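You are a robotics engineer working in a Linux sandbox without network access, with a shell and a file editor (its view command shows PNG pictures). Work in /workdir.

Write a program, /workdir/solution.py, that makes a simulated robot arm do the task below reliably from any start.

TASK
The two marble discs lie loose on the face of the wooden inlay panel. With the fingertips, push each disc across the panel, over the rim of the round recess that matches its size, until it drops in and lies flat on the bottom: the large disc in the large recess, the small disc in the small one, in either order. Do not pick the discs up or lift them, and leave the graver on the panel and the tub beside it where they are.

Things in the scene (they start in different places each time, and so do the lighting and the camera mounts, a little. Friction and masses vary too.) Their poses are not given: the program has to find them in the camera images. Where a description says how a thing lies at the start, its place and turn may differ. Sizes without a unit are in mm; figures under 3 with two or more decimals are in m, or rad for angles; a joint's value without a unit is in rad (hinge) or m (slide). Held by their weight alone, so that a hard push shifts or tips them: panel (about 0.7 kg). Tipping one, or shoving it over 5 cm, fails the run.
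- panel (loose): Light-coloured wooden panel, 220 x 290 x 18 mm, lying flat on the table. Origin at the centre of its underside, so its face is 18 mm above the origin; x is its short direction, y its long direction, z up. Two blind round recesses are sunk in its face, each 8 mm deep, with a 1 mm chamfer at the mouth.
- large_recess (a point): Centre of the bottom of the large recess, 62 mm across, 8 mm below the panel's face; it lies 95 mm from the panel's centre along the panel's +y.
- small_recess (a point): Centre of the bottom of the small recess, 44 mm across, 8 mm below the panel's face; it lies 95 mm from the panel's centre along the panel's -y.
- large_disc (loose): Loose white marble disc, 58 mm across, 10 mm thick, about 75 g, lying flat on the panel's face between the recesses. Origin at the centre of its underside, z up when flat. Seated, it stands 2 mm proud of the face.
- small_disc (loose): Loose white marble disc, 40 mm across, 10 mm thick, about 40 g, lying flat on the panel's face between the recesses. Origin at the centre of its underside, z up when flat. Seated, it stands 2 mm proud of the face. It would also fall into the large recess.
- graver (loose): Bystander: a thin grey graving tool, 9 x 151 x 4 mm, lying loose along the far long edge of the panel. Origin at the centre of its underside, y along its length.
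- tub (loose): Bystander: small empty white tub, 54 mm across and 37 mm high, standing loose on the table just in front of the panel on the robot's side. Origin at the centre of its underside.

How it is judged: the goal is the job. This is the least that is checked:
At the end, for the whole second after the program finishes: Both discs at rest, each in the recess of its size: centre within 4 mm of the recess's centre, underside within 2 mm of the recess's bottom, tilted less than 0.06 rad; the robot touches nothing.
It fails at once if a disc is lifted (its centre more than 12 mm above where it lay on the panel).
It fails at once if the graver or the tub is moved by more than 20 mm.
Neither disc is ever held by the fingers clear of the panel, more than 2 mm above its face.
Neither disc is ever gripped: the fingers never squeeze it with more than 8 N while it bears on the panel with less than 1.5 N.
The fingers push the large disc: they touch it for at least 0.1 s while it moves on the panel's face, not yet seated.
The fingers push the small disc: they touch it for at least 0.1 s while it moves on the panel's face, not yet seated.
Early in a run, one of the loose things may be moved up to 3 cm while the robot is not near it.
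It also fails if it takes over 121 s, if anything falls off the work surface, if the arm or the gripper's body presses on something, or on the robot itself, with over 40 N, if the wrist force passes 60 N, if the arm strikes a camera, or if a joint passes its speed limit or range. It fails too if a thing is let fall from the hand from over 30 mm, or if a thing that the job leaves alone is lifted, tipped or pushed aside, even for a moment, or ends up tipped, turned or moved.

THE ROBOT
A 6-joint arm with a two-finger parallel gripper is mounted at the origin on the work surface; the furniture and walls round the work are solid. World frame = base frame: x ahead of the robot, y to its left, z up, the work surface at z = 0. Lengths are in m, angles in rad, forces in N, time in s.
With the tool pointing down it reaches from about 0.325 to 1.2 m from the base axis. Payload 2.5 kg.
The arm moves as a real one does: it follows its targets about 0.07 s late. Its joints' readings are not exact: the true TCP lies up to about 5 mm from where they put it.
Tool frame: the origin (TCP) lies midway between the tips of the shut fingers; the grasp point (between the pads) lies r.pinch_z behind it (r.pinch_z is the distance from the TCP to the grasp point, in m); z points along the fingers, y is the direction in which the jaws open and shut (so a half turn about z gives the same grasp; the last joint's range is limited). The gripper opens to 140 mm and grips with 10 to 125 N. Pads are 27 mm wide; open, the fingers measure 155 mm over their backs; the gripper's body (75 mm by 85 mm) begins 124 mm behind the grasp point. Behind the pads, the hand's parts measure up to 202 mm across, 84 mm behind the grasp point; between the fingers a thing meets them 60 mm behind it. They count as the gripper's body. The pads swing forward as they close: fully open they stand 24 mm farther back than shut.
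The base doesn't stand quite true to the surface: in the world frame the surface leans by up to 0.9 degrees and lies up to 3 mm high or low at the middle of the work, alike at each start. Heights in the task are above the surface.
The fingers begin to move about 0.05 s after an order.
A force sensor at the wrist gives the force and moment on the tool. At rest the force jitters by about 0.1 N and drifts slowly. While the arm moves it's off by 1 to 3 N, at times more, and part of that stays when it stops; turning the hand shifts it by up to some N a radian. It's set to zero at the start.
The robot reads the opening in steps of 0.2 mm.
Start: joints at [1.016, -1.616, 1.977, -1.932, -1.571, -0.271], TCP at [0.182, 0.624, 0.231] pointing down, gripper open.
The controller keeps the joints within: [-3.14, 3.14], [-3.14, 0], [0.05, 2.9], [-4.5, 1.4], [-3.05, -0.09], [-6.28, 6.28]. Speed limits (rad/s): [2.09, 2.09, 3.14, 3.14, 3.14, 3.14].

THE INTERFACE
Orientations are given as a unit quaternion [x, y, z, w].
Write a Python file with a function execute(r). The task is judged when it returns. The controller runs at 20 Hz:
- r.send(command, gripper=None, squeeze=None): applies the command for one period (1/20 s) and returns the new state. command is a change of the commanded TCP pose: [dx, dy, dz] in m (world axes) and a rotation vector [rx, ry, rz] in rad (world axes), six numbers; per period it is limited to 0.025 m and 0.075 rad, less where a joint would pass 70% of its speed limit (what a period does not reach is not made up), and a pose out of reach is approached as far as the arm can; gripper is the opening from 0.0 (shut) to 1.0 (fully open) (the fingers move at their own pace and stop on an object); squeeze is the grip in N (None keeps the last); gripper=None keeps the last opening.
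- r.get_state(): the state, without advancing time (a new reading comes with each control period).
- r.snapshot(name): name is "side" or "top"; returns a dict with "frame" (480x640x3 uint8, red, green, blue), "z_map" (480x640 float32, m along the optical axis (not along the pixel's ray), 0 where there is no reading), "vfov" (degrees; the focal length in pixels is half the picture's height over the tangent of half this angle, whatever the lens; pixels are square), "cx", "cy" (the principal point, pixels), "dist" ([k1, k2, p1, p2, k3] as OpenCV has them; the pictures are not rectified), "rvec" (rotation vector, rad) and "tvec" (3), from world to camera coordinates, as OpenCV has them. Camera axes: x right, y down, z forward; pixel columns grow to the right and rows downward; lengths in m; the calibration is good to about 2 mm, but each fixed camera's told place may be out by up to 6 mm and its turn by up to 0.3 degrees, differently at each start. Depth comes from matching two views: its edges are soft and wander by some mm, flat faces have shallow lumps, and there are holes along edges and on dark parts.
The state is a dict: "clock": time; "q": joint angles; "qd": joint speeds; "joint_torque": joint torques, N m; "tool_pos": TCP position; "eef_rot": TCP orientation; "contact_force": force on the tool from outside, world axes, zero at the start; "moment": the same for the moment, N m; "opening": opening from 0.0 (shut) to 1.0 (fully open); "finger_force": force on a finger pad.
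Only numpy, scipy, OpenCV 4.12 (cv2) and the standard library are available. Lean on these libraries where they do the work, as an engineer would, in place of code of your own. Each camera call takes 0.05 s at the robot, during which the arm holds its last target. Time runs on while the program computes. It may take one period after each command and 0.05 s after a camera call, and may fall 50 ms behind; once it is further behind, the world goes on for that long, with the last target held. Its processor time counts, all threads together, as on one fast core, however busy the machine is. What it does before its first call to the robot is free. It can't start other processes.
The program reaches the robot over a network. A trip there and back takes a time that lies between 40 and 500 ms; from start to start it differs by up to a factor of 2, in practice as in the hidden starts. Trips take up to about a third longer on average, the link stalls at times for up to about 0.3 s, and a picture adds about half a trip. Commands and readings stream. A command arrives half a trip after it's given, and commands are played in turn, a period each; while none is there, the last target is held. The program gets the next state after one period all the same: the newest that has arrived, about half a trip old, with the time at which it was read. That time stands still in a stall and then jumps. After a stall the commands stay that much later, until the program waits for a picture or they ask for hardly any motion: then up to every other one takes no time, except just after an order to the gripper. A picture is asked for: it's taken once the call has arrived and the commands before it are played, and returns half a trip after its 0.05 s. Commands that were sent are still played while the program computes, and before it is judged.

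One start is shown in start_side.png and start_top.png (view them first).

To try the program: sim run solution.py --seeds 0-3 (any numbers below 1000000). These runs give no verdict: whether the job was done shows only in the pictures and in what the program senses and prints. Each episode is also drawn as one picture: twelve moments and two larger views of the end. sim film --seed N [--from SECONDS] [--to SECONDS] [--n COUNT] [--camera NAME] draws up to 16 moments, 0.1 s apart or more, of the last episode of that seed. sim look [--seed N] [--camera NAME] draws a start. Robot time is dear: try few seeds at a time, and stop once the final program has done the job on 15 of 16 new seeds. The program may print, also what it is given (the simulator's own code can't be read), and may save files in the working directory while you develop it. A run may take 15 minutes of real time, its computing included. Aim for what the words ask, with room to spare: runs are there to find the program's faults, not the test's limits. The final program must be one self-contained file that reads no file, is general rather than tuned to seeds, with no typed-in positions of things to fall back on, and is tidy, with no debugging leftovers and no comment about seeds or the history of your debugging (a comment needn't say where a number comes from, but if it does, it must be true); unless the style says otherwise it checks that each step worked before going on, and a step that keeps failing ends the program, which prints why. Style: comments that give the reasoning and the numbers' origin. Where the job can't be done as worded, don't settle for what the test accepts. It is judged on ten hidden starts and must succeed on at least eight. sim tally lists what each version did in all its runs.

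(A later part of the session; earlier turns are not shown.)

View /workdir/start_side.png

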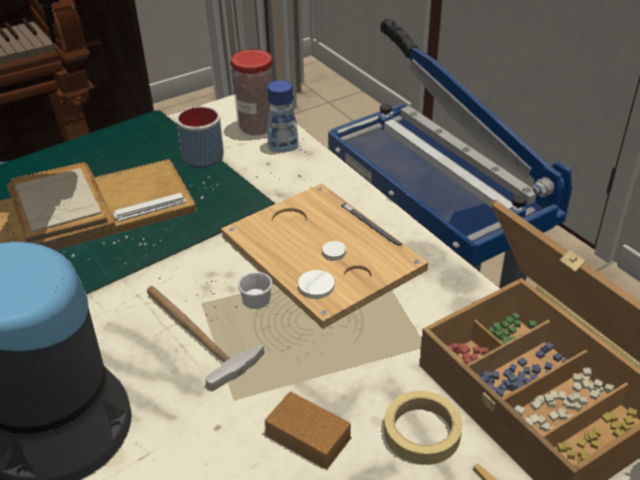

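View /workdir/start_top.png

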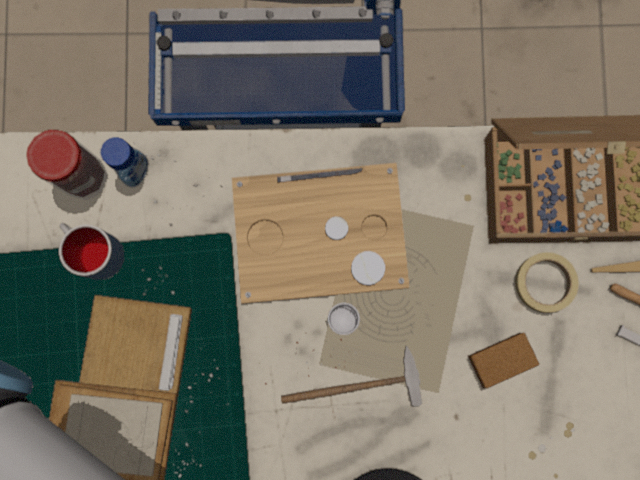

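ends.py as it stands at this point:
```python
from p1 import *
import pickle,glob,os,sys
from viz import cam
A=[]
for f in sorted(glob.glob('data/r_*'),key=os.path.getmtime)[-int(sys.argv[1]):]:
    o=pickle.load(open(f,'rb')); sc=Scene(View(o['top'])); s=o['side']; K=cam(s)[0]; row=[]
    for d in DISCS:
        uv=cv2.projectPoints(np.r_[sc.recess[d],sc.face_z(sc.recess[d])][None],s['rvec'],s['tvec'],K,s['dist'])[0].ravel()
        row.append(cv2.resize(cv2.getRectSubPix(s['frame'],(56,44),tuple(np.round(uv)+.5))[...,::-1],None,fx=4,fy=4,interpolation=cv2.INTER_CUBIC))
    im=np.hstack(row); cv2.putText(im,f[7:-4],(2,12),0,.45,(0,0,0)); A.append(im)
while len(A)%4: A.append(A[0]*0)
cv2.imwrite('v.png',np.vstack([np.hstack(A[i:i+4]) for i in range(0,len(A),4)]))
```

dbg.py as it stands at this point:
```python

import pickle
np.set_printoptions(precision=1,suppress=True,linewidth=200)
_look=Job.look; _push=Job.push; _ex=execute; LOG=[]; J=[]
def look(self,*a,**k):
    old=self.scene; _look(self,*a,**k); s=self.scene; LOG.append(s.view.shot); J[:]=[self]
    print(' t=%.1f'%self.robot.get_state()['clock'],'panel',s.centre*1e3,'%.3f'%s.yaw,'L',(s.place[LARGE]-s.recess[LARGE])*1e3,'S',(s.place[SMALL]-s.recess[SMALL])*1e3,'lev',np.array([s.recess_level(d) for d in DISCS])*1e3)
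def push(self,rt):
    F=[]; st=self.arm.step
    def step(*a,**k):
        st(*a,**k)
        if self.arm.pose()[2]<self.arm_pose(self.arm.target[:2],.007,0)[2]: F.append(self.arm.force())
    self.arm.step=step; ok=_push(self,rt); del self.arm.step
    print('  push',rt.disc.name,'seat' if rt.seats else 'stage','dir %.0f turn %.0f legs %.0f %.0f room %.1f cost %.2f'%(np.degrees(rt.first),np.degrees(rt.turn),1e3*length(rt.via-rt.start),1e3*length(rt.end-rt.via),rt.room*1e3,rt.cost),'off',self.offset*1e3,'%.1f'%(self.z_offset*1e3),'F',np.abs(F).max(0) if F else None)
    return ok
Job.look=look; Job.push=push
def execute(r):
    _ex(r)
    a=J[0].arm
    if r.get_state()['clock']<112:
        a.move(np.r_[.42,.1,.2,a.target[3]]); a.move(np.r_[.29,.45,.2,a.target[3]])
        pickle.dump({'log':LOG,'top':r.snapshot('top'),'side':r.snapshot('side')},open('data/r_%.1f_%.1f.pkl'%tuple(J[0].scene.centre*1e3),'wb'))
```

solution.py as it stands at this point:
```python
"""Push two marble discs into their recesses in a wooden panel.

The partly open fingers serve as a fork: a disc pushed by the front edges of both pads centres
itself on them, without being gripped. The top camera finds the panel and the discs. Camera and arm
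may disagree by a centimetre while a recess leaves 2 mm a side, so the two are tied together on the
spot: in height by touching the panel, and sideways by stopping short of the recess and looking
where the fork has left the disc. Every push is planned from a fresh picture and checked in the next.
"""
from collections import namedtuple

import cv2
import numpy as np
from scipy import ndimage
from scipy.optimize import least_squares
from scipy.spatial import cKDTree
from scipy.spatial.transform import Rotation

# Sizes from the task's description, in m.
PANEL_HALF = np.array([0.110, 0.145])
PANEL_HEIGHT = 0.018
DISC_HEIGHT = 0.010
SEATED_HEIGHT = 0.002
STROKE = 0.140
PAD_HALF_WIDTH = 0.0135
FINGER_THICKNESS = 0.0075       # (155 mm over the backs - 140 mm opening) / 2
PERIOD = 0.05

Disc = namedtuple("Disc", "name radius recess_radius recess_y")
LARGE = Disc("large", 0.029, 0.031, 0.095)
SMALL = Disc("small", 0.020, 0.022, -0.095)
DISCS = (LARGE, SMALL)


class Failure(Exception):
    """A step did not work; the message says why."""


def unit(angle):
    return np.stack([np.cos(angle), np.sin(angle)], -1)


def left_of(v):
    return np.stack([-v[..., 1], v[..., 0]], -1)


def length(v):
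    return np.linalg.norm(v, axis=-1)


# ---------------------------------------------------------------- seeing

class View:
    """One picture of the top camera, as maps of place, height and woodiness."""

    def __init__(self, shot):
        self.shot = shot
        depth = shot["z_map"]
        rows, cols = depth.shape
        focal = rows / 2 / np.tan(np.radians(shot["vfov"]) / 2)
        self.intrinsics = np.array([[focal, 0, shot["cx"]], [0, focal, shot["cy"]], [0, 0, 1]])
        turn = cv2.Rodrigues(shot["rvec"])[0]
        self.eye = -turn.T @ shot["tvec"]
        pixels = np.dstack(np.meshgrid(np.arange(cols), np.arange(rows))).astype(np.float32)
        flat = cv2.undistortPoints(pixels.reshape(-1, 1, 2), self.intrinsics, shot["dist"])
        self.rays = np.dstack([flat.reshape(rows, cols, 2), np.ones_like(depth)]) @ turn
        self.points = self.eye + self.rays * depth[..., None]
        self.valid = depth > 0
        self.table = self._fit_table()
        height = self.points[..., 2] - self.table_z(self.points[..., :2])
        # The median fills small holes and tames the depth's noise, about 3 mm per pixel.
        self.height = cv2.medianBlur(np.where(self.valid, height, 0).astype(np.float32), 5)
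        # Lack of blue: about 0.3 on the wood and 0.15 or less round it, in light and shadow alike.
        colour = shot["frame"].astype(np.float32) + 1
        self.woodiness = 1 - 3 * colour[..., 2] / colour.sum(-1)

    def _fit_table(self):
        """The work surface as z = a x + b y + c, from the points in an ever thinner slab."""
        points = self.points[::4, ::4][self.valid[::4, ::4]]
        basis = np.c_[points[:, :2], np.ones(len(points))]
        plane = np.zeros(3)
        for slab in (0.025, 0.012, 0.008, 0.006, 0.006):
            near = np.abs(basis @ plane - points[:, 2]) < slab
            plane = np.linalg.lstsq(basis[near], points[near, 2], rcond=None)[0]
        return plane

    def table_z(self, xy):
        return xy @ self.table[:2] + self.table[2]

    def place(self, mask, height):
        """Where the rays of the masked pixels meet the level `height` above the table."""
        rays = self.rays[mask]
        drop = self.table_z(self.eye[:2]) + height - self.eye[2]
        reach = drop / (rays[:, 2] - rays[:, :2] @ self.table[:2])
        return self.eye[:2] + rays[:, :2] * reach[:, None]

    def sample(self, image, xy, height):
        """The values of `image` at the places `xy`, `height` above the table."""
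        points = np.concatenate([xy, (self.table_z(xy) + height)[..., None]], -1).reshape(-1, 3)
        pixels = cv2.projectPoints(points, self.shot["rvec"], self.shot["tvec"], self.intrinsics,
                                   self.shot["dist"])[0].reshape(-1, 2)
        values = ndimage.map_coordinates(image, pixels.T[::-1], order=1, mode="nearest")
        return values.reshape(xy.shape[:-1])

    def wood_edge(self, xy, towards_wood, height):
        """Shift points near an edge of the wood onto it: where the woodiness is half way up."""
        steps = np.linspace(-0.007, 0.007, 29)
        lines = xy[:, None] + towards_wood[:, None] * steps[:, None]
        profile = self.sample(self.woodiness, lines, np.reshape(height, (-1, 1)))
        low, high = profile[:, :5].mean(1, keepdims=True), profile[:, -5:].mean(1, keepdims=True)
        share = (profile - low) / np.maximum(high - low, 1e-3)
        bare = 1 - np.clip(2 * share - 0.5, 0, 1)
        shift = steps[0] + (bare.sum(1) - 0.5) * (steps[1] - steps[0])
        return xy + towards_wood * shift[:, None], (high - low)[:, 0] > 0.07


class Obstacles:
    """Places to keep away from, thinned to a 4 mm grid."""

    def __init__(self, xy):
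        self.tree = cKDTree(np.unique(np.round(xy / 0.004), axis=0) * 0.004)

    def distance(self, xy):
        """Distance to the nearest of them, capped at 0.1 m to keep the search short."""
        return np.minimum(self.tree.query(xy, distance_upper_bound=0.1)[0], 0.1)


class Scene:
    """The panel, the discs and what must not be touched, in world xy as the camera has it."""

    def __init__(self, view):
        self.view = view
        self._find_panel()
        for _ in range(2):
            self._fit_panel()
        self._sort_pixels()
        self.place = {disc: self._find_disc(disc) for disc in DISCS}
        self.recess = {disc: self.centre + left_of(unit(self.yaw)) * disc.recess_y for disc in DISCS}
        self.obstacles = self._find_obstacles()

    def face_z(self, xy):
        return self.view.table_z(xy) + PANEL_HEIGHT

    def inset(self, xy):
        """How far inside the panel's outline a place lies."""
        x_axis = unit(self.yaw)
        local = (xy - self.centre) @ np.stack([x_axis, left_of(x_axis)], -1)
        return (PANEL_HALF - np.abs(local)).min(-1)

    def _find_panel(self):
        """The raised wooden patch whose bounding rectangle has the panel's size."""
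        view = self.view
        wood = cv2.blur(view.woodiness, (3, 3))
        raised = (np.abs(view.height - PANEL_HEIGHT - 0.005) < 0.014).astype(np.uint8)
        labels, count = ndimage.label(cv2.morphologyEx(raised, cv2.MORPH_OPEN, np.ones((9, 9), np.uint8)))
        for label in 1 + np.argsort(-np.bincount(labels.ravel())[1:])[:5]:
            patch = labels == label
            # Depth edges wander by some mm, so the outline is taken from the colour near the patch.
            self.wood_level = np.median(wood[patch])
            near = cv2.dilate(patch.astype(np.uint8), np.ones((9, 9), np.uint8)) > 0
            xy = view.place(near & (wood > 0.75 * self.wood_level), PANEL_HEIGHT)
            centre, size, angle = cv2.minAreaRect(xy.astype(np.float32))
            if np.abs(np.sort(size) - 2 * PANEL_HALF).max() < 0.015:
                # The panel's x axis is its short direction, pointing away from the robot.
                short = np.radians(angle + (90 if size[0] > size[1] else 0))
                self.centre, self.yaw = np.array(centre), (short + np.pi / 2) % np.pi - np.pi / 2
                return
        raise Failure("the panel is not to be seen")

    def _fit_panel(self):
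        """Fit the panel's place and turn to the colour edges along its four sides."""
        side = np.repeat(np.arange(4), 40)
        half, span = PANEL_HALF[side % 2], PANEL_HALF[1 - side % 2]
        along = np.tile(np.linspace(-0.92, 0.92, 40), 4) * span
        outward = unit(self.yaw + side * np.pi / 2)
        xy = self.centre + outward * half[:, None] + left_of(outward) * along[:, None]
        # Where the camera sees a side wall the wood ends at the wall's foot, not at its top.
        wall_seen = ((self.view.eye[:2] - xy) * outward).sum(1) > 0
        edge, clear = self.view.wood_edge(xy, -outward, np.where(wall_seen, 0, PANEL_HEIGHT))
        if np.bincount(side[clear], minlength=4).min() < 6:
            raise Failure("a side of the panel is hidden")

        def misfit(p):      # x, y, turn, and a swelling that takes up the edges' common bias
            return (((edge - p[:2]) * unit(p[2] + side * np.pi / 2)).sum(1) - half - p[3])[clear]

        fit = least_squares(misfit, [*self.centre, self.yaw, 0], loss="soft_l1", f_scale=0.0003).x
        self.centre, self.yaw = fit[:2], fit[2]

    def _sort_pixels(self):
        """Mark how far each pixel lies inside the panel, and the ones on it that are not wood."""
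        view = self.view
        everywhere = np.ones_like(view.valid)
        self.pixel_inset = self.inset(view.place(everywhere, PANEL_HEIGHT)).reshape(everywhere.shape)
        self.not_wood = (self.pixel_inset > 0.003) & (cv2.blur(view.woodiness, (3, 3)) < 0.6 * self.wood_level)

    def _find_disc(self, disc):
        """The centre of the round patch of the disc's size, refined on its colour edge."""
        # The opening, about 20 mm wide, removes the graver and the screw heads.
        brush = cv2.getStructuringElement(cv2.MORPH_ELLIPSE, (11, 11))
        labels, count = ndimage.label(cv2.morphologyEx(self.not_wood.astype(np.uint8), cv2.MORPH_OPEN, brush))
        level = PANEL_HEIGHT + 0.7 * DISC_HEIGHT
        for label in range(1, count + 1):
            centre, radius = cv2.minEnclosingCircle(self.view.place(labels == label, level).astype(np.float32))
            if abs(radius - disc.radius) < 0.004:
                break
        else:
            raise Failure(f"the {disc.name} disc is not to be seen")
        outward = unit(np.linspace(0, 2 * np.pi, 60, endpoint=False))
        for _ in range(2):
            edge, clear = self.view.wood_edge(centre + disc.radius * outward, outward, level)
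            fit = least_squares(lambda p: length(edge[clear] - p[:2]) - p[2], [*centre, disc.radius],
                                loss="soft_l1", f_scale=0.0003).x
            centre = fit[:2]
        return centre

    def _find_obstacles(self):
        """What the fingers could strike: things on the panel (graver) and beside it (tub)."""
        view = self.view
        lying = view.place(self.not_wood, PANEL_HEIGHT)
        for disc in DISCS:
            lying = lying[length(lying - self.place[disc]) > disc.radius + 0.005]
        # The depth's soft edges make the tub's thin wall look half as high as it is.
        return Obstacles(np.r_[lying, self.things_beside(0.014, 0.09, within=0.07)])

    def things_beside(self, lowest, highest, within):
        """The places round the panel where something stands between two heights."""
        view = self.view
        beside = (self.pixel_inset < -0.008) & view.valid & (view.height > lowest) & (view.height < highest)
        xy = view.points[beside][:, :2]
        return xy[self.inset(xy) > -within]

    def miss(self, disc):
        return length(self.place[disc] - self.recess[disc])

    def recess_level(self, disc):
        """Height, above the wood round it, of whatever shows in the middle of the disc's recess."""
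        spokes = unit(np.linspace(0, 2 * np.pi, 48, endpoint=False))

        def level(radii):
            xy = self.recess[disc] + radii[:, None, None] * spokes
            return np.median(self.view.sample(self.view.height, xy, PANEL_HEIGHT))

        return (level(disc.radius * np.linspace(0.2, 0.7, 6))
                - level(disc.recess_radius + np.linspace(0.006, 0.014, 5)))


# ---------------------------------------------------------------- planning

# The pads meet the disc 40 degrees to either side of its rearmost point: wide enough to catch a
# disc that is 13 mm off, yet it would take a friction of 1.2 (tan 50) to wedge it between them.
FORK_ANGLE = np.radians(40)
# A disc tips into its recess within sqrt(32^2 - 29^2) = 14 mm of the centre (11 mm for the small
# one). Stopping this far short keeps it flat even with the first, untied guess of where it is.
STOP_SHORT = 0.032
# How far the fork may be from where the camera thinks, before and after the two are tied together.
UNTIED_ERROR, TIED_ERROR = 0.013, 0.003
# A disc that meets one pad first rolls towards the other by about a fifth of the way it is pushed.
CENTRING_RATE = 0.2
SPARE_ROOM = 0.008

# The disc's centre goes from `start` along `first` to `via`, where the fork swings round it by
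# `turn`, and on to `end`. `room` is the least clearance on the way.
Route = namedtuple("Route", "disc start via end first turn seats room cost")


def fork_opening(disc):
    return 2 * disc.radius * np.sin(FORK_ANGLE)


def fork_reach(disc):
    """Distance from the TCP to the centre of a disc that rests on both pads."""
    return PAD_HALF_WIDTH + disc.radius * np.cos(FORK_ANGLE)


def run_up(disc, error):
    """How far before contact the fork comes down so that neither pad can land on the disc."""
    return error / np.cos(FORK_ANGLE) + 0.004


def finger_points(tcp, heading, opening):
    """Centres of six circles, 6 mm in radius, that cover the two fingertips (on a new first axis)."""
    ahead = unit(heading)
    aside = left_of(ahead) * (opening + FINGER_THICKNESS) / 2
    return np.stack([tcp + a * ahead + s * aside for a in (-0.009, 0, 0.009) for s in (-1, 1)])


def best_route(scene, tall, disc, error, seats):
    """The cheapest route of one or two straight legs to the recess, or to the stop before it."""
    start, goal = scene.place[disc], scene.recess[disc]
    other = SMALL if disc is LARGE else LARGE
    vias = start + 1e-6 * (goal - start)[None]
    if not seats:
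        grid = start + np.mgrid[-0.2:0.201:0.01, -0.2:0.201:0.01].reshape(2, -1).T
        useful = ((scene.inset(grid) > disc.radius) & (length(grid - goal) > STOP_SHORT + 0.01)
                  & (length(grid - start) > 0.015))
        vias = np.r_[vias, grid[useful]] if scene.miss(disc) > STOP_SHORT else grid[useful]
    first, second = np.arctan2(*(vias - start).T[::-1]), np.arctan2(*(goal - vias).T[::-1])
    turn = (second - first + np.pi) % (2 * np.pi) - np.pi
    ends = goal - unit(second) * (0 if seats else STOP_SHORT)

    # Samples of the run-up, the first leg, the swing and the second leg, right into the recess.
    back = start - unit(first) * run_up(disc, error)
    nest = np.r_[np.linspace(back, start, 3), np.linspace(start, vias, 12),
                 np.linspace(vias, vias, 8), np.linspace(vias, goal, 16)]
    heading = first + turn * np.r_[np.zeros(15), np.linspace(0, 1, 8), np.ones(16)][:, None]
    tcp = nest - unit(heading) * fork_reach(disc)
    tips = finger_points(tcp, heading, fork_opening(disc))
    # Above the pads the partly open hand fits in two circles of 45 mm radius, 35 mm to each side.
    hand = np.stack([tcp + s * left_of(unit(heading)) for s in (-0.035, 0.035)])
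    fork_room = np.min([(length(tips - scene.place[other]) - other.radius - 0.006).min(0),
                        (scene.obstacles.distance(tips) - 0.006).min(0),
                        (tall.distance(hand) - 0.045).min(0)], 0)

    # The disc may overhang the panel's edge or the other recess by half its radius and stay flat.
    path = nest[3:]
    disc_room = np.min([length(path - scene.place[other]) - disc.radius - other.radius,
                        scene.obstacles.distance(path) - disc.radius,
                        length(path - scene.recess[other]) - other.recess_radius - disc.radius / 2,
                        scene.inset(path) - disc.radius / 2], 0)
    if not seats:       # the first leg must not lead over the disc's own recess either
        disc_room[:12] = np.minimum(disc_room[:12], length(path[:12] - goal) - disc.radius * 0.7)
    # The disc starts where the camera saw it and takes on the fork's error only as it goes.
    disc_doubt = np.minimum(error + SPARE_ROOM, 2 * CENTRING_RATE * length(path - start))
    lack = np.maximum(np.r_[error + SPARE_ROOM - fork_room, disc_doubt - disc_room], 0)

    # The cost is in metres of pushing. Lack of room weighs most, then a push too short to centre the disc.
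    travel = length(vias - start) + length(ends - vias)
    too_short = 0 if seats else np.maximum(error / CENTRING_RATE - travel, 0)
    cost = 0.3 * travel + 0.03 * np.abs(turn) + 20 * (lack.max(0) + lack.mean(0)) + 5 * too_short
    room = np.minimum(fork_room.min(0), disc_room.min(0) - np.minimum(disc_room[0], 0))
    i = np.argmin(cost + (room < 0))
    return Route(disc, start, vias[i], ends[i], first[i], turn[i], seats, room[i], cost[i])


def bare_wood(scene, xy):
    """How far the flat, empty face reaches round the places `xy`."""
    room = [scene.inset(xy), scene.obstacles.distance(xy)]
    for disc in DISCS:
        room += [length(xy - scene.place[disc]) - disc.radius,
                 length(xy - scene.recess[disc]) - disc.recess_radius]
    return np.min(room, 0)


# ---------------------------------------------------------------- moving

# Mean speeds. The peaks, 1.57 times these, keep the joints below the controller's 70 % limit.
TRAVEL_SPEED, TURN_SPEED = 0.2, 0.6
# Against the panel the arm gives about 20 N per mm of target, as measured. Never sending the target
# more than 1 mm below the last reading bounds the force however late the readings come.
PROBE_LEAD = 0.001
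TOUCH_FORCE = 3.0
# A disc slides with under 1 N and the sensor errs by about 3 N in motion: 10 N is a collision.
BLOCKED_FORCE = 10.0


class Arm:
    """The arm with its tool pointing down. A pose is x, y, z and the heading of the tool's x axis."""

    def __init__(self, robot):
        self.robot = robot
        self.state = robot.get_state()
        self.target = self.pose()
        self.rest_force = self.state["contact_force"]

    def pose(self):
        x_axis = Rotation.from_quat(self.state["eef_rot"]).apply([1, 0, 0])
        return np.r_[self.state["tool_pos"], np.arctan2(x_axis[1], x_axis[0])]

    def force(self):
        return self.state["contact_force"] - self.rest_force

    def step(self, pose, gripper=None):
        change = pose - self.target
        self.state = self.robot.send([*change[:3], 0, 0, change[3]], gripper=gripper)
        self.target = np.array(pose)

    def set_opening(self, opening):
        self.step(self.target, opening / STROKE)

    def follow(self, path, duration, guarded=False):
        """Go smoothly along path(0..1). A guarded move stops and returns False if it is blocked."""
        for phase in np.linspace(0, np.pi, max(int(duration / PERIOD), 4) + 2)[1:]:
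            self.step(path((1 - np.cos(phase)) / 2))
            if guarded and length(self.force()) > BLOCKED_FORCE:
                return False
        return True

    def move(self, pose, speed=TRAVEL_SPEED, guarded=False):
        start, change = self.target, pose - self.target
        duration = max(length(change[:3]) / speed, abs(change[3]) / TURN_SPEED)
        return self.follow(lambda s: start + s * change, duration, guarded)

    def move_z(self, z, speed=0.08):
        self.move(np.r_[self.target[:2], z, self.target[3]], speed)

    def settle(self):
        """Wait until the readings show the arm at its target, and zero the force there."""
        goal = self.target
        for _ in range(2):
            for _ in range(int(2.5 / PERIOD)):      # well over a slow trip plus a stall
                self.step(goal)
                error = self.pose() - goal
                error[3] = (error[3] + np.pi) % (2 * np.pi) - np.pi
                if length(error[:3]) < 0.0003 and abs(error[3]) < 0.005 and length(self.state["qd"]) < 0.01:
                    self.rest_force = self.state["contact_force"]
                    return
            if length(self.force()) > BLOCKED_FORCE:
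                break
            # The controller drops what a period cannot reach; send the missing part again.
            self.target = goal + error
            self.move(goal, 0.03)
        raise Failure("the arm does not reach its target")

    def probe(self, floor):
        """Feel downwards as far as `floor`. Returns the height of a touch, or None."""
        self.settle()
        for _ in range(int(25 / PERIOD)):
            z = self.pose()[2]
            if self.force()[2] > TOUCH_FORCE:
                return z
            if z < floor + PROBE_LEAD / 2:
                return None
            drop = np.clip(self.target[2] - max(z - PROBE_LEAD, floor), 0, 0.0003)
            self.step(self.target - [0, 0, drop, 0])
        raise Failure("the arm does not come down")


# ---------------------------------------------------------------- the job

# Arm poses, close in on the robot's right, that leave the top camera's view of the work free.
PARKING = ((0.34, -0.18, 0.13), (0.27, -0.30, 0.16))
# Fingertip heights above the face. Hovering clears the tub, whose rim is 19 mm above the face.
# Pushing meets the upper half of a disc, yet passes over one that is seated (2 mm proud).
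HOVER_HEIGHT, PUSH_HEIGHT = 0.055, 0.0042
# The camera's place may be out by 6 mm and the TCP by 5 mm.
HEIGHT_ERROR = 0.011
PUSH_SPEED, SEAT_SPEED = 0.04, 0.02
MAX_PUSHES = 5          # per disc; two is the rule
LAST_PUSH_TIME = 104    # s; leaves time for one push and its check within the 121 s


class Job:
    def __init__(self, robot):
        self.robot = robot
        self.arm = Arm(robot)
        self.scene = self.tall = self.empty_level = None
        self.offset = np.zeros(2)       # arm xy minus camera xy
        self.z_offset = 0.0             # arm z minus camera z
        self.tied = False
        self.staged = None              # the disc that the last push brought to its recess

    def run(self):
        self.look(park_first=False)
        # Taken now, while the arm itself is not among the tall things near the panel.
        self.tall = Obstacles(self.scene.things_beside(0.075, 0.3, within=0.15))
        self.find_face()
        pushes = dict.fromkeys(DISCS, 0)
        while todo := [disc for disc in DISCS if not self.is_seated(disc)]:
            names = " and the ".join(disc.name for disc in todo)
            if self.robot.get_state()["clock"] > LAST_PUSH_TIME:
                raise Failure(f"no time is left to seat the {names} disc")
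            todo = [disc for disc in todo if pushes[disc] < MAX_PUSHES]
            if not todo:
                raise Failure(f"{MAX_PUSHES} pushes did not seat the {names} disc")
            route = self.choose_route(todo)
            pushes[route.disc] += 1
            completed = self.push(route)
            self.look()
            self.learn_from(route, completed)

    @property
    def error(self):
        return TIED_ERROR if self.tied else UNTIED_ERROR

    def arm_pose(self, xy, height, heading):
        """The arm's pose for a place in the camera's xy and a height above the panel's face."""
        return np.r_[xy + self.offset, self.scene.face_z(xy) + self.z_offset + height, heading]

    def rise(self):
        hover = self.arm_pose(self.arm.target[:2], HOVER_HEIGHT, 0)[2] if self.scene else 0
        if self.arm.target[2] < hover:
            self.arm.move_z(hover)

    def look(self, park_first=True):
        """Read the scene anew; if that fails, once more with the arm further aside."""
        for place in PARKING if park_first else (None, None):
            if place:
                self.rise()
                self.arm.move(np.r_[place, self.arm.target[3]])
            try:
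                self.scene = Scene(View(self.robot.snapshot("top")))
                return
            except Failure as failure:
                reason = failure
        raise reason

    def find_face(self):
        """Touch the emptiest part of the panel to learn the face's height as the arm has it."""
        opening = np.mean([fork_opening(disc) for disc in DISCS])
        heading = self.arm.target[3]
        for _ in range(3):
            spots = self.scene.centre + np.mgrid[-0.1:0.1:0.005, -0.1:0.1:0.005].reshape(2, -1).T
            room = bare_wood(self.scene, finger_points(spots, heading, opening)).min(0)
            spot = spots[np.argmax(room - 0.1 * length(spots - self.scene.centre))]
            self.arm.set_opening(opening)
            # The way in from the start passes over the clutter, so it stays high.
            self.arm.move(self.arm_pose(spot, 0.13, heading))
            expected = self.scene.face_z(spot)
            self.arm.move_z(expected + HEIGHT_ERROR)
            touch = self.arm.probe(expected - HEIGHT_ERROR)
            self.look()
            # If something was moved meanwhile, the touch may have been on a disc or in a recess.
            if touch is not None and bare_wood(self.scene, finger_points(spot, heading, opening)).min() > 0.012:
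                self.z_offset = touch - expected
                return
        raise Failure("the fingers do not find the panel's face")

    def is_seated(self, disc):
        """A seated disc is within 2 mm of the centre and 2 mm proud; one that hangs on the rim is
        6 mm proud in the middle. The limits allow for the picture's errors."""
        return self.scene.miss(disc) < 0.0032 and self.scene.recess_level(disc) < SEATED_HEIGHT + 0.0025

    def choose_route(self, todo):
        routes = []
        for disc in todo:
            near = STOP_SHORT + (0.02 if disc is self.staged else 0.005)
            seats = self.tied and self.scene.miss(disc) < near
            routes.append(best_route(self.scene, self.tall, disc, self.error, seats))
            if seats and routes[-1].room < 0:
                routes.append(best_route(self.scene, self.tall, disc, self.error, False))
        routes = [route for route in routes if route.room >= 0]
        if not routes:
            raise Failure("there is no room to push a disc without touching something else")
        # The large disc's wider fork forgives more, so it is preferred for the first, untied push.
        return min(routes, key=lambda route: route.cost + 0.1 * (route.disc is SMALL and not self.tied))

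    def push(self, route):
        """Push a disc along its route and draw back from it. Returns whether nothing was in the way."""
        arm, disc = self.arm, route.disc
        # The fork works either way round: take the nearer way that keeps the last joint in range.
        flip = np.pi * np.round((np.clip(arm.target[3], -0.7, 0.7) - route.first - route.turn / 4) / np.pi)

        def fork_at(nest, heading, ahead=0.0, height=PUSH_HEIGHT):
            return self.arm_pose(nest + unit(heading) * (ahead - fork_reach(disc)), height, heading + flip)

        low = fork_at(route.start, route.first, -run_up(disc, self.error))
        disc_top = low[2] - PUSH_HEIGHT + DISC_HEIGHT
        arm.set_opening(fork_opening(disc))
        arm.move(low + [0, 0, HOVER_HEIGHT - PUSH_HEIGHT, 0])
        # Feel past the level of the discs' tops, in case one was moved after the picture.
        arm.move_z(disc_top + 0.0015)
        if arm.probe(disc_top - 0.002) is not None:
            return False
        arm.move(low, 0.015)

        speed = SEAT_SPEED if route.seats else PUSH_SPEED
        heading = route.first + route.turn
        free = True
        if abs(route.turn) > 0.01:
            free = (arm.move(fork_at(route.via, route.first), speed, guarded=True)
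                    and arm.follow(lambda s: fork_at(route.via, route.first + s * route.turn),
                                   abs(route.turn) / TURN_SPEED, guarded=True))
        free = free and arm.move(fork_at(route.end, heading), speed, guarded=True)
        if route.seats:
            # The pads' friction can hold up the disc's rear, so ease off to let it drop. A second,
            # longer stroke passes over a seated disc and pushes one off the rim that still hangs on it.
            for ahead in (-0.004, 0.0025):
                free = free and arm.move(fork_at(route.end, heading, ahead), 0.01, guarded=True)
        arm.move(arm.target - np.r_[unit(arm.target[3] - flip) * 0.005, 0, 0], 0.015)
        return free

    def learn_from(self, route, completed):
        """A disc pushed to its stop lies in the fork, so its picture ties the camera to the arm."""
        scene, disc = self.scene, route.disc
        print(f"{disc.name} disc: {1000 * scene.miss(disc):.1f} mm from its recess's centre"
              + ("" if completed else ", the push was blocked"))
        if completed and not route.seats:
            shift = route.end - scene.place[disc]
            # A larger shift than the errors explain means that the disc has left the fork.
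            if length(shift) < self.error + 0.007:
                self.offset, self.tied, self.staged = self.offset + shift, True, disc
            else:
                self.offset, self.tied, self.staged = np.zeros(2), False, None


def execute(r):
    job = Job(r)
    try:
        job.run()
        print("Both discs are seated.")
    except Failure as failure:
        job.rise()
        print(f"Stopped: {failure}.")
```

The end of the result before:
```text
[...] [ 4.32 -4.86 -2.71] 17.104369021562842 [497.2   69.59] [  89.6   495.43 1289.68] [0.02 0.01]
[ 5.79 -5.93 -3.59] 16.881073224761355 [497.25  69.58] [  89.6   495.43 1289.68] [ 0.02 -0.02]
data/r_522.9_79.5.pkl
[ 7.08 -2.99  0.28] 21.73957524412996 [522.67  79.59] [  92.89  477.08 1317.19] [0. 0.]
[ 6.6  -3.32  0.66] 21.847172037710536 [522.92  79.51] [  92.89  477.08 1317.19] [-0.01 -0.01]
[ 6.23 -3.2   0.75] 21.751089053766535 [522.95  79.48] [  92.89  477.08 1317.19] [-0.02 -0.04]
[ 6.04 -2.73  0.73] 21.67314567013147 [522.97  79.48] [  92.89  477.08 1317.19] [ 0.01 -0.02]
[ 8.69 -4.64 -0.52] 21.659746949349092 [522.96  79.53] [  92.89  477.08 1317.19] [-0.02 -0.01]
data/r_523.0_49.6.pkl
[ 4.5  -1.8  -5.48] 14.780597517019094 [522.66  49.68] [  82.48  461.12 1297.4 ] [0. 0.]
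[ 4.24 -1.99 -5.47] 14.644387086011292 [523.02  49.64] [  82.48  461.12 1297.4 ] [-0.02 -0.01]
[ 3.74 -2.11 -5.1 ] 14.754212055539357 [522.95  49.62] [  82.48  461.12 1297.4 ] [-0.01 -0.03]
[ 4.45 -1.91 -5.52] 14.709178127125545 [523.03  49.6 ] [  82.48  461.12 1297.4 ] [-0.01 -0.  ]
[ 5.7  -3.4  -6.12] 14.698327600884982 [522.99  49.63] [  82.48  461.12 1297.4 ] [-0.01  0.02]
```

```bash
cd /workdir; python3 - <<'E'
def rep(s,a,b):
    assert s.count(a)==1,a
    return s.replace(a,b)
s=open('p1.py').read()
s=rep(s,'''        self.place = {disc: self._find_disc(disc) for disc in DISCS}
''','')
s=rep(s,'''        self.obstacles = self._find''','''        self.place = {disc: self._find_disc(disc) for disc in DISCS}
        self.obstacles = self._find''')
s=rep(s,'''        level = PANEL_HEIGHT + 0.7 * DISC_HEIGHT
''','''        # The outline is the top edge on the far side and the dim wall on the near side.
        level = PANEL_HEIGHT + 0.7 * DISC_HEIGHT
''')
s=rep(s,'''        outward = unit(np.linspace(0, 2 * np.pi, 60''','''        if length(centre - self.recess[disc]) < 0.005:
            level = PANEL_HEIGHT + SEATED_HEIGHT
        outward = unit(np.linspace(0, 2 * np.pi, 60''')
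s=rep(s,"labels, count = ndimage.label(cv2.morphologyEx(raised","labels, _ = ndimage.label(cv2.morphologyEx(raised")
open('p1.py','w').write(s)
s=open('p2.py').read()
s=rep(s,"more than 1 mm below the last reading bounds the force however late the readings come.\nPROBE_LEAD = 0.001","more than 0.75 mm below the last reading keeps the force near 15 N however late the readings come.\nPROBE_LEAD = 0.00075")
s=rep(s,'''# one). Stopping this far short keeps it flat even with the first, untied guess of where it is.
STOP_SHORT = 0.032''','''# one). Stopping 32 mm short keeps it flat even with the first, untied guess of where it is.
TIPS_IN, STOP_SHORT = 0.014, 0.032''')
s=rep(s,"cost = 0.3 * travel + 0.03 * np.abs(turn) +","swing = 0.03 * np.abs(turn) + 0.02 * (np.abs(turn) > 1e-3)\n    cost = 0.3 * travel + swing +")
s=rep(s,"# The cost is in metres of pushing. Lack of room weighs most, then a push too short to centre the disc.","# Lack of room weighs most, then a push too short to centre the disc, then the time taken.")
s=rep(s,"        self.scene = self.tall = self.empty_level = None\n","""        self.scene = self.tall = None
        self.empty_levels = {disc: [] for disc in DISCS}    # depth readings of each recess, empty
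        self.filled_levels = {disc: [] for disc in DISCS}   # and with its disc, since the last push
""")
s=rep(s,'''                self.scene = Scene(View(self.robot.snapshot("top")))
                return
            except Failure as failure:
                reason = failure
        raise reason
''','''                return self.read_scene()
            except Failure as failure:
                reason = failure
        raise reason

    def read_scene(self):
        self.scene = scene = Scene(View(self.robot.snapshot("top")))
        for disc in DISCS:
            if scene.miss(disc) < TIPS_IN:
                self.filled_levels[disc].append(scene.recess_level(disc))
            elif all(length(scene.place[d] - scene.recess[disc]) > d.radius + 0.7 * disc.radius for d in DISCS):
                self.empty_levels[disc].append(scene.recess_level(disc))
''')
i=s.index("    def is_seated"); j=s.index("    def choose_route")
s=s[:i]+'''    def is_seated(self, disc):
        """A seated disc is within 2 mm of the centre and 2 mm proud; one whose rear hangs on the rim
        is 6 mm proud in the middle. The limits lie between, allowing for the picture's errors."""
        if self.scene.miss(disc) > 0.003:
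            return False
        # The depth's lumps stay in place, so the reading of the empty recess tells their size.
        lump = np.mean(self.empty_levels[disc][-3:]) + RECESS_DEPTH if self.empty_levels[disc] else 0
        levels = self.filled_levels[disc]
        # One picture's reading scatters by about 1 mm; a doubtful one gets two more.
        if len(levels) == 1 and levels[0] - lump > SEATED_HEIGHT + 0.001:
            for _ in range(2):
                self.look(park_first=False)
        return np.mean(levels) - lump < SEATED_HEIGHT + 0.002

'''+s[j:]
s=rep(s,"seats = self.tied and self.scene.miss(disc) < near","seats = self.scene.miss(disc) < (near if self.tied else TIPS_IN)")
s=rep(s,'''            completed = self.push(route)
''','''            completed = self.push(route)
            self.filled_levels[route.disc].clear()
''')
s=rep(s,"for ahead in (-0.004, 0.0025):","for ahead in (-0.004, OVERSTROKE):")
s=rep(s,"MAX_PUSHES = 5 ","OVERSTROKE = 0.002      # past the recess's centre: just to where the disc meets the far wall\nMAX_PUSHES = 5 ")
i=s.index("    def learn_from"); j=s.index("def execute")
s=s[:i]+'''    def learn_from(self, route, completed):
        """A pushed disc that has not dropped lies where the fork left it: that ties camera to arm."""
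        disc = route.disc
        print(f"{disc.name} disc: {1000 * self.scene.miss(disc):.1f} mm from its recess's centre"
              + ("" if completed else ", the push was blocked"))
        if self.is_seated(disc):
            return
        furthest = route.end + unit(route.first) * (OVERSTROKE if route.seats else 0)
        shift = furthest - self.scene.place[disc]
        # A larger shift than the errors explain means that the disc has left the fork.
        if completed and length(shift) < self.error + 0.007:
            self.offset, self.tied, self.staged = self.offset + shift, True, disc
        elif self.scene.miss(disc) > TIPS_IN:
            self.offset, self.tied, self.staged = np.zeros(2), False, None


'''+s[j:]
open('p2.py','w').write(s)
s=open('p1.py').read()
s=rep(s,"SEATED_HEIGHT = 0.002","RECESS_DEPTH = 0.008\nSEATED_HEIGHT = DISC_HEIGHT - RECESS_DEPTH")
open('p1.py','w').write(s)
E
cat p1.py p2.py > solution.py; cat solution.py dbg.py > dev.py
cat dev.py - > fault.py <<'E'
_p2=Job.push; DONE=set()
def push2(self,rt):
    if rt.seats and rt.disc not in DONE:
        DONE.add(rt.disc); self.offset=self.offset-unit(rt.first)*0.0058
    return _p2(self,rt)
Job.push=push2
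E
cat > mc.py <<'E'
from solution import *
import pickle,glob
rng=np.random.default_rng(0); R=[]
for f in sorted(glob.glob('data/g_*')):
    sc=Scene(View(pickle.load(open(f,'rb'))['top'][0])); tb=sc.things_beside(.075,.3,.15); tall=Obstacles(tb); ex=unit(sc.yaw); print(len(tb))
    for k in range(40):
        while 1:
            sc.place={d:sc.centre+ex*rng.uniform(-.065,.065)+left_of(ex)*rng.uniform(-.11,.11) for d in DISCS}
            if length(sc.place[LARGE]-sc.place[SMALL])>.055 and all(length(sc.place[a]-sc.recess[b])>a.radius+b.recess_radius for a in DISCS for b in DISCS) and all(sc.obstacles.distance(sc.place[d])>d.radius+.005 for d in DISCS): break
        loc=[np.round(1e3*np.array([(sc.place[d]-sc.centre)@ex,(sc.place[d]-sc.centre)@left_of(ex)])) for d in DISCS]
        j=Job.__new__(Job); j.scene=sc;j.tall=tall;j.tied=False;j.staged=None; rooms=[]
        try:
            while (todo:=[d for d in DISCS if sc.miss(d)>.001]) and len(rooms)<8:
                rt=j.choose_route(todo); rooms.append(round(rt.room*1e3)); sc.place[rt.disc]=rt.end; j.tied=True; j.staged=rt.disc
        except Failure as e: rooms.append(-99)
        R.append(min(rooms))
        if min(rooms)<5 or len(rooms)>4: print(loc,rooms)
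print(np.percentile(R,[0,1,5,25,50]))
E
python3 mc.py; sim run fault.py --seeds 3-5
```

```text
2081
[array([ 15., -26.]), array([ 65., 106.])] [17, 17, 3, 40]
[array([24., 33.]), array([ 24., -24.])] [2, 35, 37, 40]
[array([41., 28.]), array([ 60., -29.])] [-99]
[array([49., -6.]), array([54., 59.])] [-99]
[array([52., 18.]), array([-60.,  47.])] [24, 40, 4, 7]
[array([62., 16.]), array([63., 74.])] [-99]
[array([ 51., -99.]), array([-39.,  30.])] [3, 10, 40, 35]
[array([-9.,  3.]), array([-40.,  62.])] [3, 8, 40, 21]
463
[array([ 35., -38.]), array([  46., -110.])] [2, 36, 14, 17]
[array([64., 44.]), array([  53., -107.])] [8, 34, 4, 36]
1449
[array([63., 56.]), array([12.,  9.])] [15, 36, 3, 36]
[array([ 57., -23.]), array([-16.,   3.])] [21, 25, 3, 10]
[array([61., 82.]), array([49., -5.])] [2, 36, 13, 34]
[array([ 53., -24.]), array([55., 40.])] [-99]
[array([44., -3.]), array([ 44., -74.])] [4, 31, 11, 32]
[array([35., -5.]), array([ 51., -61.])] [-99]
[array([ 56., -17.]), array([-51., -18.])] [38, 38, 3, 14]
835
[array([59., 68.]), array([ 32., -45.])] [24, 40, 2, 35]
[array([-37.,  47.]), array([-51., 108.])] [3, 10, 29, 40]
[array([61., 14.]), array([-54., -39.])] [22, 24, -99]
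[array([55., 48.]), array([-55.,  97.])] [14, 40, 1, 35]
[array([ 11., -14.]), array([13., 45.])] [3, 12, 40, 35]
[array([ 46., -25.]), array([ 62., -79.])] [1, 35, 12, 35]
[array([51., 11.]), array([-53.,  83.])] [14, 40, 2, 17]
1709
[array([53.,  6.]), array([-14., -31.])] [22, 40, 4, 12]
[array([56., 31.]), array([ 50., -29.])] [-99]
[array([ 35., -30.]), array([37., 25.])] [-99]
[array([ 59., -78.]), array([ 38., -13.])] [1, 12, 8, 35]
[array([59., 30.]), array([-17.,   1.])] [28, 37, 1, 35]
[array([ 57., -12.]), array([-54., -14.])] [30, 40, 4, 11]
[array([ 51., -87.]), array([25., 45.])] [6, 6, 4, 40]
1163
[array([60., 87.]), array([-60.,  -8.])] [40, 40, 0, 36]
[array([50., 50.]), array([ 42., -32.])] [11, 40, 3, 36]
[array([-42., -45.]), array([65., 84.])] [17, 17, 4, 21]
[array([ 65., -69.]), array([ 33., -24.])] [3, 21, 11, 36]
1658
[array([-15., -37.]), array([52., 89.])] [4, 4, 0, 40]
[array([ 17., -46.]), array([-17.,  -2.])] [1, 13, 15, 40]
[array([49., -8.]), array([33., 46.])] [0, 36, 6, 19]
1116
[array([ 63., -62.]), array([-41.,  50.])] [19, 22, 4, 20]
[array([39., 22.]), array([ 43., -35.])] [-99]
[array([-16., -15.]), array([ 8., 39.])] [3, 6, 5, 40]
[array([  63., -100.]), array([ 40., -46.])] [0, 0, 3, 35]
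[array([ 59., -38.]), array([-55., -45.])] [26, 28, 1, 15]
[array([ 58., -33.]), array([-41., -24.])] [33, 35, 1, 12]
[-99. -99.   1.   7.  11.]
seed 3: ran (72.31 s, 0.35 s of it while the program computed)
  peaks (forces smoothed over 0.04 s; joint_speed as a share of its limit): {'wrist_N': 13.89, 'joint_speed': 0.42}
  printed:
     t=0.4 panel [483.9  70.8] 0.034 L [  45.8 -130.9] S [-48.9  -6.4] lev [-4.  -8.9]
     t=17.8 panel [484.2  70.7] 0.034 L [  45.8 -130.9] S [-48.9  -6.3] lev [-6.  -8.6]
      push large stage dir 106 turn 7 legs 73 34 room 21.5 cost 0.06 off [0. 0.] -1.5 F [0.7 0.9 0.9]
     t=30.4 panel [484.2  70.7] 0.034 L [ 11.6 -36.9] S [-48.8  -6.3] lev [-5.6 -8.4]
    large disc: 38.7 mm from its recess's centre
      push large seat dir 107 turn 0 legs 0 39 room 35.5 cost 0.01 off [2.7 1.9] -1.5 F [0.5 0.6 0.7]
     t=43.0 panel [484.2  70.8] 0.034 L [-0.9  1.8] S [-48.8  -6.3] lev [ 4.2 -8.7]
    large disc: 2.0 mm from its recess's centre
      push small stage dir 90 turn -106 legs 20 19 room 20.0 cost 0.09 off [2.7 1.9] -1.5 F [1.3 1.  0.9]
     t=55.0 panel [484.2  70.8] 0.034 L [-0.9  1.7] S [-29.6   4. ] lev [ 4.6 -8. ]
    small disc: 29.8 mm from its recess's centre
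      push small seat dir -8 turn 0 legs 0 30 room 28.7 cost 0.01 off [-4.3  7.4] -1.5 F [0.8 0.6 0.7]
     t=65.9 panel [484.2  70.8] 0.034 L [-0.9  1.8] S [1.5 0. ] lev [4.8 0.8]
    small disc: 1.5 mm from its recess's centre
    Both discs are seated.
seed 4: ran (76.11 s, 0.38 s of it while the program computed)
  peaks (forces smoothed over 0.04 s; joint_speed as a share of its limit): {'wrist_N': 13.63, 'joint_speed': 0.42}
  printed:
     t=0.5 panel [531.4  81.1] -0.173 L [ 29.7 -65.2] S [-22.4 137.9] lev [-8.9 -6.9]
     t=15.6 panel [531.7  81. ] -0.172 L [ 29.8 -65.1] S [-22.6 137.8] lev [-7.9 -6.3]
      push small stage dir -81 turn -0 legs 0 108 room 29.6 cost 0.03 off [0. 0.] 1.6 F [0.8 1.8 0.5]
     t=28.1 panel [531.7  81. ] -0.172 L [ 29.8 -65.1] S [-12.7  31.2] lev [-7.9 -6.8]
    small disc: 33.7 mm from its recess's centre
      push small seat dir -68 turn 0 legs 0 34 room 40.0 cost 0.01 off [5.3 5.7] 1.6 F [0.7 0.7 0.7]
     t=40.0 panel [531.7  81. ] -0.172 L [ 29.7 -65.1] S [ 0.6 -0.9] lev [-8.4  2.6]
    small disc: 1.0 mm from its recess's centre
      push large stage dir -117 turn -148 legs 45 74 room 11.9 cost 0.13 off [5.3 5.7] 1.6 F [2.9 2.5 1.4]
     t=57.4 panel [531.7  81. ] -0.172 L [  1.6 -28.2] S [ 0.6 -0.9] lev [-3.8  1.9]
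    large disc: 28.2 mm from its recess's centre
      push large seat dir 93 turn -0 legs 0 28 room 35.5 cost 0.01 off [ 7.1 -3.7] 1.6 F [0.6 0.7 0.6]
     t=69.7 panel [531.7  81. ] -0.172 L [-0.6  1.5] S [ 0.6 -0.9] lev [2.3 3.1]
    large disc: 1.6 mm from its recess's centre
    Both discs are seated.
seed 5: ran (71.67 s, 0.48 s of it while the program computed)
  peaks (forces smoothed over 0.04 s; joint_speed as a share of its limit): {'wrist_N': 16.06, 'joint_speed': 0.41}
  printed:
     t=0.6 panel [464.1   8.6] 0.155 L [ 52.5 -90.7] S [-50.2  53.1] lev [-6.9 -7.5]
     t=16.6 panel [464.6   8.6] 0.156 L [ 52.4 -90.7] S [-50.5  53. ] lev [-7.1 -8.1]
      push large stage dir 108 turn 16 legs 32 42 room 17.9 cost 0.12 off [0. 0.] 1.5 F [1.1 1.2 0.9]
     t=28.4 panel [464.6   8.6] 0.156 L [ 16.  -28.5] S [-50.4  53. ] lev [-7.3 -7.1]
    large disc: 32.7 mm from its recess's centre
      push large seat dir 119 turn -0 legs 0 33 room 35.5 cost 0.01 off [ 5.1 -2.8] 1.5 F [0.5 0.8 0.4]
     t=40.6 panel [464.5   8.6] 0.156 L [-1.5  0.6] S [-50.5  53. ] lev [ 1.1 -7.3]
    large disc: 1.6 mm from its recess's centre
      push small stage dir -46 turn -0 legs 0 41 room 40.0 cost 0.01 off [ 5.1 -2.8] 1.5 F [0.8 1.5 0.7]
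     t=54.0 panel [464.5   8.6] 0.156 L [-1.5  0.6] S [-20.   19.3] lev [ 2.3 -7.8]
    small disc: 27.8 mm from its recess's centre
      push small seat dir -44 turn -0 legs 0 28 room 40.0 cost 0.01 off [-1.   5.1] 1.5 F [0.8 0.5 0.7]
     t=65.3 panel [464.6   8.6] 0.156 L [-1.6  0.6] S [ 0.4 -1.5] lev [2.2 3.2]
    small disc: 1.5 mm from its recess's centre
    Both discs are seated.
seed 3 drawn, picture: /workdir/pics/film_16_3.png
seed 4 drawn, picture: /workdir/pics/film_16_4.png
seed 5 drawn, picture: /workdir/pics/film_16_5.png
3 run
```

```bash
cd /workdir; python3 - <<'E'
def rep(s,a,b):
    assert s.count(a)==1,a
    return s.replace(a,b)
s=open('p1.py').read()
s=rep(s,"        self.obstacles = self._find_obstacles()\n","""        self.lying = self._find_lying()
        # The tub. The depth's soft edges make its thin wall look half as high as it is.
        self.standing = self.things_beside(0.014, 0.09, within=0.07)
""")
s=rep(s,'''    def _find_obstacles(self):
        """What the fingers could strike: things on the panel (graver) and beside it (tub)."""
        view = self.view
        lying = view.place''','''    def _find_lying(self):
        """The flat things on the panel other than the discs: the graver and the screw heads."""
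        lying = self.view.place''')
s=rep(s,'''        # The depth's soft edges make the tub's thin wall look half as high as it is.
        return Obstacles(np.r_[lying, self.things_beside(0.014, 0.09, within=0.07)])''','''        return Obstacles(lying)''')
s=rep(s,"return xy[self.inset(xy) > -within]","return Obstacles(xy[self.inset(xy) > -within])")
open('p1.py','w').write(s)
s=open('p2.py').read()
s=rep(s,"Obstacles(self.scene.things_beside(0.075, 0.3, within=0.15))","self.scene.things_beside(0.075, 0.3, within=0.15)")
s=rep(s,"(scene.obstacles.distance(tips) - 0.006)","(scene.standing.distance(tips) - 0.006)")
s=rep(s,"scene.obstacles.distance(path) - disc.radius,","np.minimum(scene.lying.distance(path), scene.standing.distance(path)) - disc.radius,")
s=rep(s,"scene.obstacles.distance(xy)]","scene.lying.distance(xy)]")
s=rep(s,'''0.045).min(0)], 0)
''','''0.045).min(0)], 0)
    raised = scene.lying.distance(tips).min((0, 1)) - 0.006 < error + SPARE_ROOM
''')
s=rep(s,"cost = 0.3 * travel + swing +","cost = 0.3 * travel + swing + 0.08 * raised +")
s=rep(s,"seats, room[i], cost[i])","seats, raised[i], room[i], cost[i])")
s=rep(s,'''`room` is the least clearance on the way.
Route = namedtuple("Route", "disc start via end first turn seats room cost")''','''`seats`: it ends in the recess. `raised`: the fingers come near the graver
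# and must stay above it. `room` is the least clearance on the way.
Route = namedtuple("Route", "disc start via end first turn seats raised room cost")''')
s=rep(s,"HOVER_HEIGHT, PUSH_HEIGHT = 0.055, 0.0042","# A raised push runs about midway between the tops of the graver (4 mm) and the disc (10 mm).\nHOVER_HEIGHT, PUSH_HEIGHT, RAISED_HEIGHT = 0.055, 0.0042, 0.0065")
s=rep(s,'''
        def fork_at(nest, heading, ahead=0.0, height=PUSH_HEIGHT):''','''        height = RAISED_HEIGHT if route.raised else PUSH_HEIGHT

        def fork_at(nest, heading, ahead=0.0):''')
s=rep(s,"low[2] - PUSH_HEIGHT","low[2] - height"); s=rep(s,"HOVER_HEIGHT - PUSH_HEIGHT","HOVER_HEIGHT - height")
s=s.replace("run_up(disc, ","run_up(")
open('p2.py','w').write(s)
E
sed -i "s/'seat' if rt.seats else 'stage',/'seat' if rt.seats else 'stage','RAISED'*int(rt.raised),/" dbg.py
sed -i 's/tb=sc.things_beside(.075,.3,.15); tall=Obstacles(tb)/tall=sc.things_beside(.075,.3,.15)/; s/; print(len(tb))//; s/sc.obstacles/sc.lying/' mc.py
cat p1.py p2.py > solution.py; cat solution.py dbg.py > dev.py
cat dev.py - > fault.py <<'E'
_p2=Job.push; DONE=set()
def push2(self,rt):
    if rt.seats and rt.disc not in DONE:
        DONE.add(rt.disc); self.offset=self.offset-unit(rt.first)*0.009
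    return _p2(self,rt._replace(raised=not rt.seats))
Job.push=push2
E
python3 mc.py; sim run fault.py --seeds 6-8; python3 ends.py 3
```

```text
[array([ 51., -99.]), array([-39.,  30.])] [3, 10, 40, 35]
[array([-37.,  47.]), array([-51., 108.])] [3, 10, 35, 40]
[array([ 11., -14.]), array([13., 45.])] [3, 12, 40, 35]
[array([ 65., -69.]), array([ 33., -24.])] [4, 20, 15, 36]
[array([-15., -37.]), array([52., 89.])] [4, 4, 1, 40]
[array([49., -8.]), array([33., 46.])] [4, 5, 5, 40]
[array([-16., -15.]), array([ 8., 39.])] [3, 6, 5, 40]
[ 1.   3.   6.  10.  14.5]
seed 6: ran (81.52 s, 0.76 s of it while the program computed)
  peaks (forces smoothed over 0.04 s; joint_speed as a share of its limit): {'wrist_N': 14.56, 'joint_speed': 0.41}
  printed:
     t=0.5 panel [545.3  16.1] -0.046 L [-57.8 -78.3] S [41.3 73.7] lev [-7.1 -7. ]
     t=19.0 panel [545.6  16.1] -0.047 L [-57.8 -78.3] S [41.3 73.6] lev [-7.2 -8.1]
      push large stage RAISED dir 54 turn 0 legs 0 65 room 35.5 cost 0.02 off [0. 0.] -1.0 F [0.9 0.7 1.2]
     t=29.9 panel [545.5  16.1] -0.047 L [-19.7 -30.2] S [41.3 73.6] lev [-7.2 -7.2]
    large disc: 36.0 mm from its recess's centre
      push large seat  dir 57 turn 0 legs 0 36 room 35.5 cost 0.01 off [-4.2 -3.1] -1.0 F [0.6 0.6 0.6]
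     t=42.3 panel [545.5  16.1] -0.047 L [0.8 1.5] S [41.4 73.6] lev [ 3.3 -6.5]
    large disc: 1.7 mm from its recess's centre
      push small stage RAISED dir -119 turn -0 legs 0 52 room 37.6 cost 0.02 off [-4.2 -3.1] -1.0 F None
     t=50.8 panel [545.5  16.1] -0.047 L [0.8 1.5] S [41.4 73.3] lev [ 2.  -6.6]
    small disc: 84.2 mm from its recess's centre, the push was blocked
      push small stage RAISED dir -104 turn -29 legs 41 14 room 29.3 cost 0.10 off [0. 0.] -1.0 F [0.8 1.  1.3]
     t=63.1 panel [545.5  16.1] -0.047 L [0.9 1.5] S [21.4 19.3] lev [ 2.9 -7.7]
    small disc: 28.8 mm from its recess's centre
      push small seat  dir -138 turn 0 legs 0 29 room 40.0 cost 0.01 off [ 7.3 10. ] -1.0 F [0.9 0.7 0.7]
     t=75.2 panel [545.5  16.1] -0.047 L [0.9 1.5] S [-1.6 -1.2] lev [2.9 2.4]
    small disc: 2.0 mm from its recess's centre
    Both discs are seated.
seed 7: ran (84.93 s, 0.53 s of it while the program computed)
  peaks (forces smoothed over 0.04 s; joint_speed as a share of its limit): {'wrist_N': 12.86, 'joint_speed': 0.41}
  printed:
     t=0.6 panel [518.1  84.2] 0.171 L [-28.1 -87.8] S [37.  50.3] lev [-8.3 -8.7]
     t=18.7 panel [518.4  84.3] 0.171 L [-28.1 -87.9] S [36.9 50.2] lev [-7.6 -7.9]
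      push large stage RAISED dir 72 turn 0 legs 0 60 room 35.5 cost 0.04 off [0. 0.] 0.0 F [0.5 0.9 0.8]
     t=30.2 panel [518.4  84.2] 0.171 L [ -9.1 -32.6] S [36.9 50.2] lev [-7.  -7.7]
    large disc: 33.8 mm from its recess's centre
      push large seat  dir 74 turn -0 legs 0 34 room 35.5 cost 0.01 off [-3.1 -6.5] 0.0 F [0.8 0.6 0.6]
     t=42.8 panel [518.4  84.3] 0.170 L [0.6 1.7] S [37.1 50.2] lev [ 2.3 -7.8]
    large disc: 1.8 mm from its recess's centre
      push small stage RAISED dir -126 turn -0 legs 0 30 room 28.6 cost 0.09 off [-3.1 -6.5] 0.0 F None
     t=51.2 panel [518.4  84.3] 0.170 L [0.6 1.6] S [37.1 50.2] lev [ 2.  -9.5]
    small disc: 62.4 mm from its recess's centre, the push was blocked
      push small stage RAISED dir -79 turn -101 legs 51 15 room 28.2 cost 0.17 off [0. 0.] 0.0 F [1.1 2.1 1. ]
     t=66.0 panel [518.4  84.3] 0.170 L [0.6 1.7] S [32.6 -1.5] lev [ 2.1 -7.8]
    small disc: 32.6 mm from its recess's centre
      push small seat  dir 177 turn 0 legs 0 33 room 33.0 cost 0.09 off [8.3 1.3] 0.0 F [0.9 0.8 0.8]
     t=78.5 panel [518.3  84.3] 0.170 L [0.6 1.7] S [-2.5  0.7] lev [1.6 1.5]
    small disc: 2.5 mm from its recess's centre
    Both discs are seated.
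seed 8: ran (82.02 s, 0.63 s of it while the program computed)
  peaks (forces smoothed over 0.04 s; joint_speed as a share of its limit): {'wrist_N': 16.57, 'joint_speed': 0.42}
  printed:
     t=0.6 panel [459.   28.3] -0.044 L [-43.7 -61.2] S [25.5 69.1] lev [-8.2 -8.2]
     t=17.8 panel [459.3  28.1] -0.043 L [-43.7 -61.2] S [25.2 69.1] lev [-7.9 -8. ]
      push large stage RAISED dir 54 turn 0 legs 0 43 room 35.5 cost 0.12 off [0. 0.] -1.4 F [1.1 0.9 0.8]
     t=27.9 panel [459.3  28.1] -0.043 L [-20.7 -30.2] S [25.2 69.1] lev [-6.8 -8.5]
    large disc: 36.7 mm from its recess's centre
      push large seat  dir 56 turn -0 legs 0 37 room 34.0 cost 0.01 off [-2.9 -3.2] -1.4 F [0.6 0.7 0.8]
     t=40.1 panel [459.3  28.1] -0.043 L [0.6 1.3] S [25.2 69.1] lev [ 2.2 -7.9]
    large disc: 1.4 mm from its recess's centre
      push small stage RAISED dir -110 turn 0 legs 0 42 room 40.0 cost 0.01 off [-2.9 -3.2] -1.4 F None
     t=46.9 panel [459.3  28.1] -0.043 L [0.6 1.3] S [25.3 69.2] lev [ 2.4 -8.2]
    small disc: 73.7 mm from its recess's centre, the push was blocked
      push small stage RAISED dir 117 turn 144 legs 22 58 room 26.9 cost 0.12 off [0. 0.] -1.4 F [2.3 4.7 1.4]
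     t=64.7 panel [459.3  28.1] -0.043 L [0.7 1.3] S [ 2.6 27.8] lev [ 2.  -6.7]
    small disc: 27.9 mm from its recess's centre
      push small seat  dir -95 turn 0 legs 0 28 room 40.0 cost 0.01 off [ 3.6 12.7] -1.4 F [0.4 0.7 0.6]
     t=75.8 panel [459.3  28.1] -0.043 L [0.6 1.3] S [-0.4 -2. ] lev [2.  2.2]
    small disc: 2.0 mm from its recess's centre
    Both discs are seated.
seed 6 drawn, picture: /workdir/pics/film_19_6.png
seed 7 drawn, picture: /workdir/pics/film_19_7.png
seed 8 drawn, picture: /workdir/pics/film_19_8.png
3 run
```

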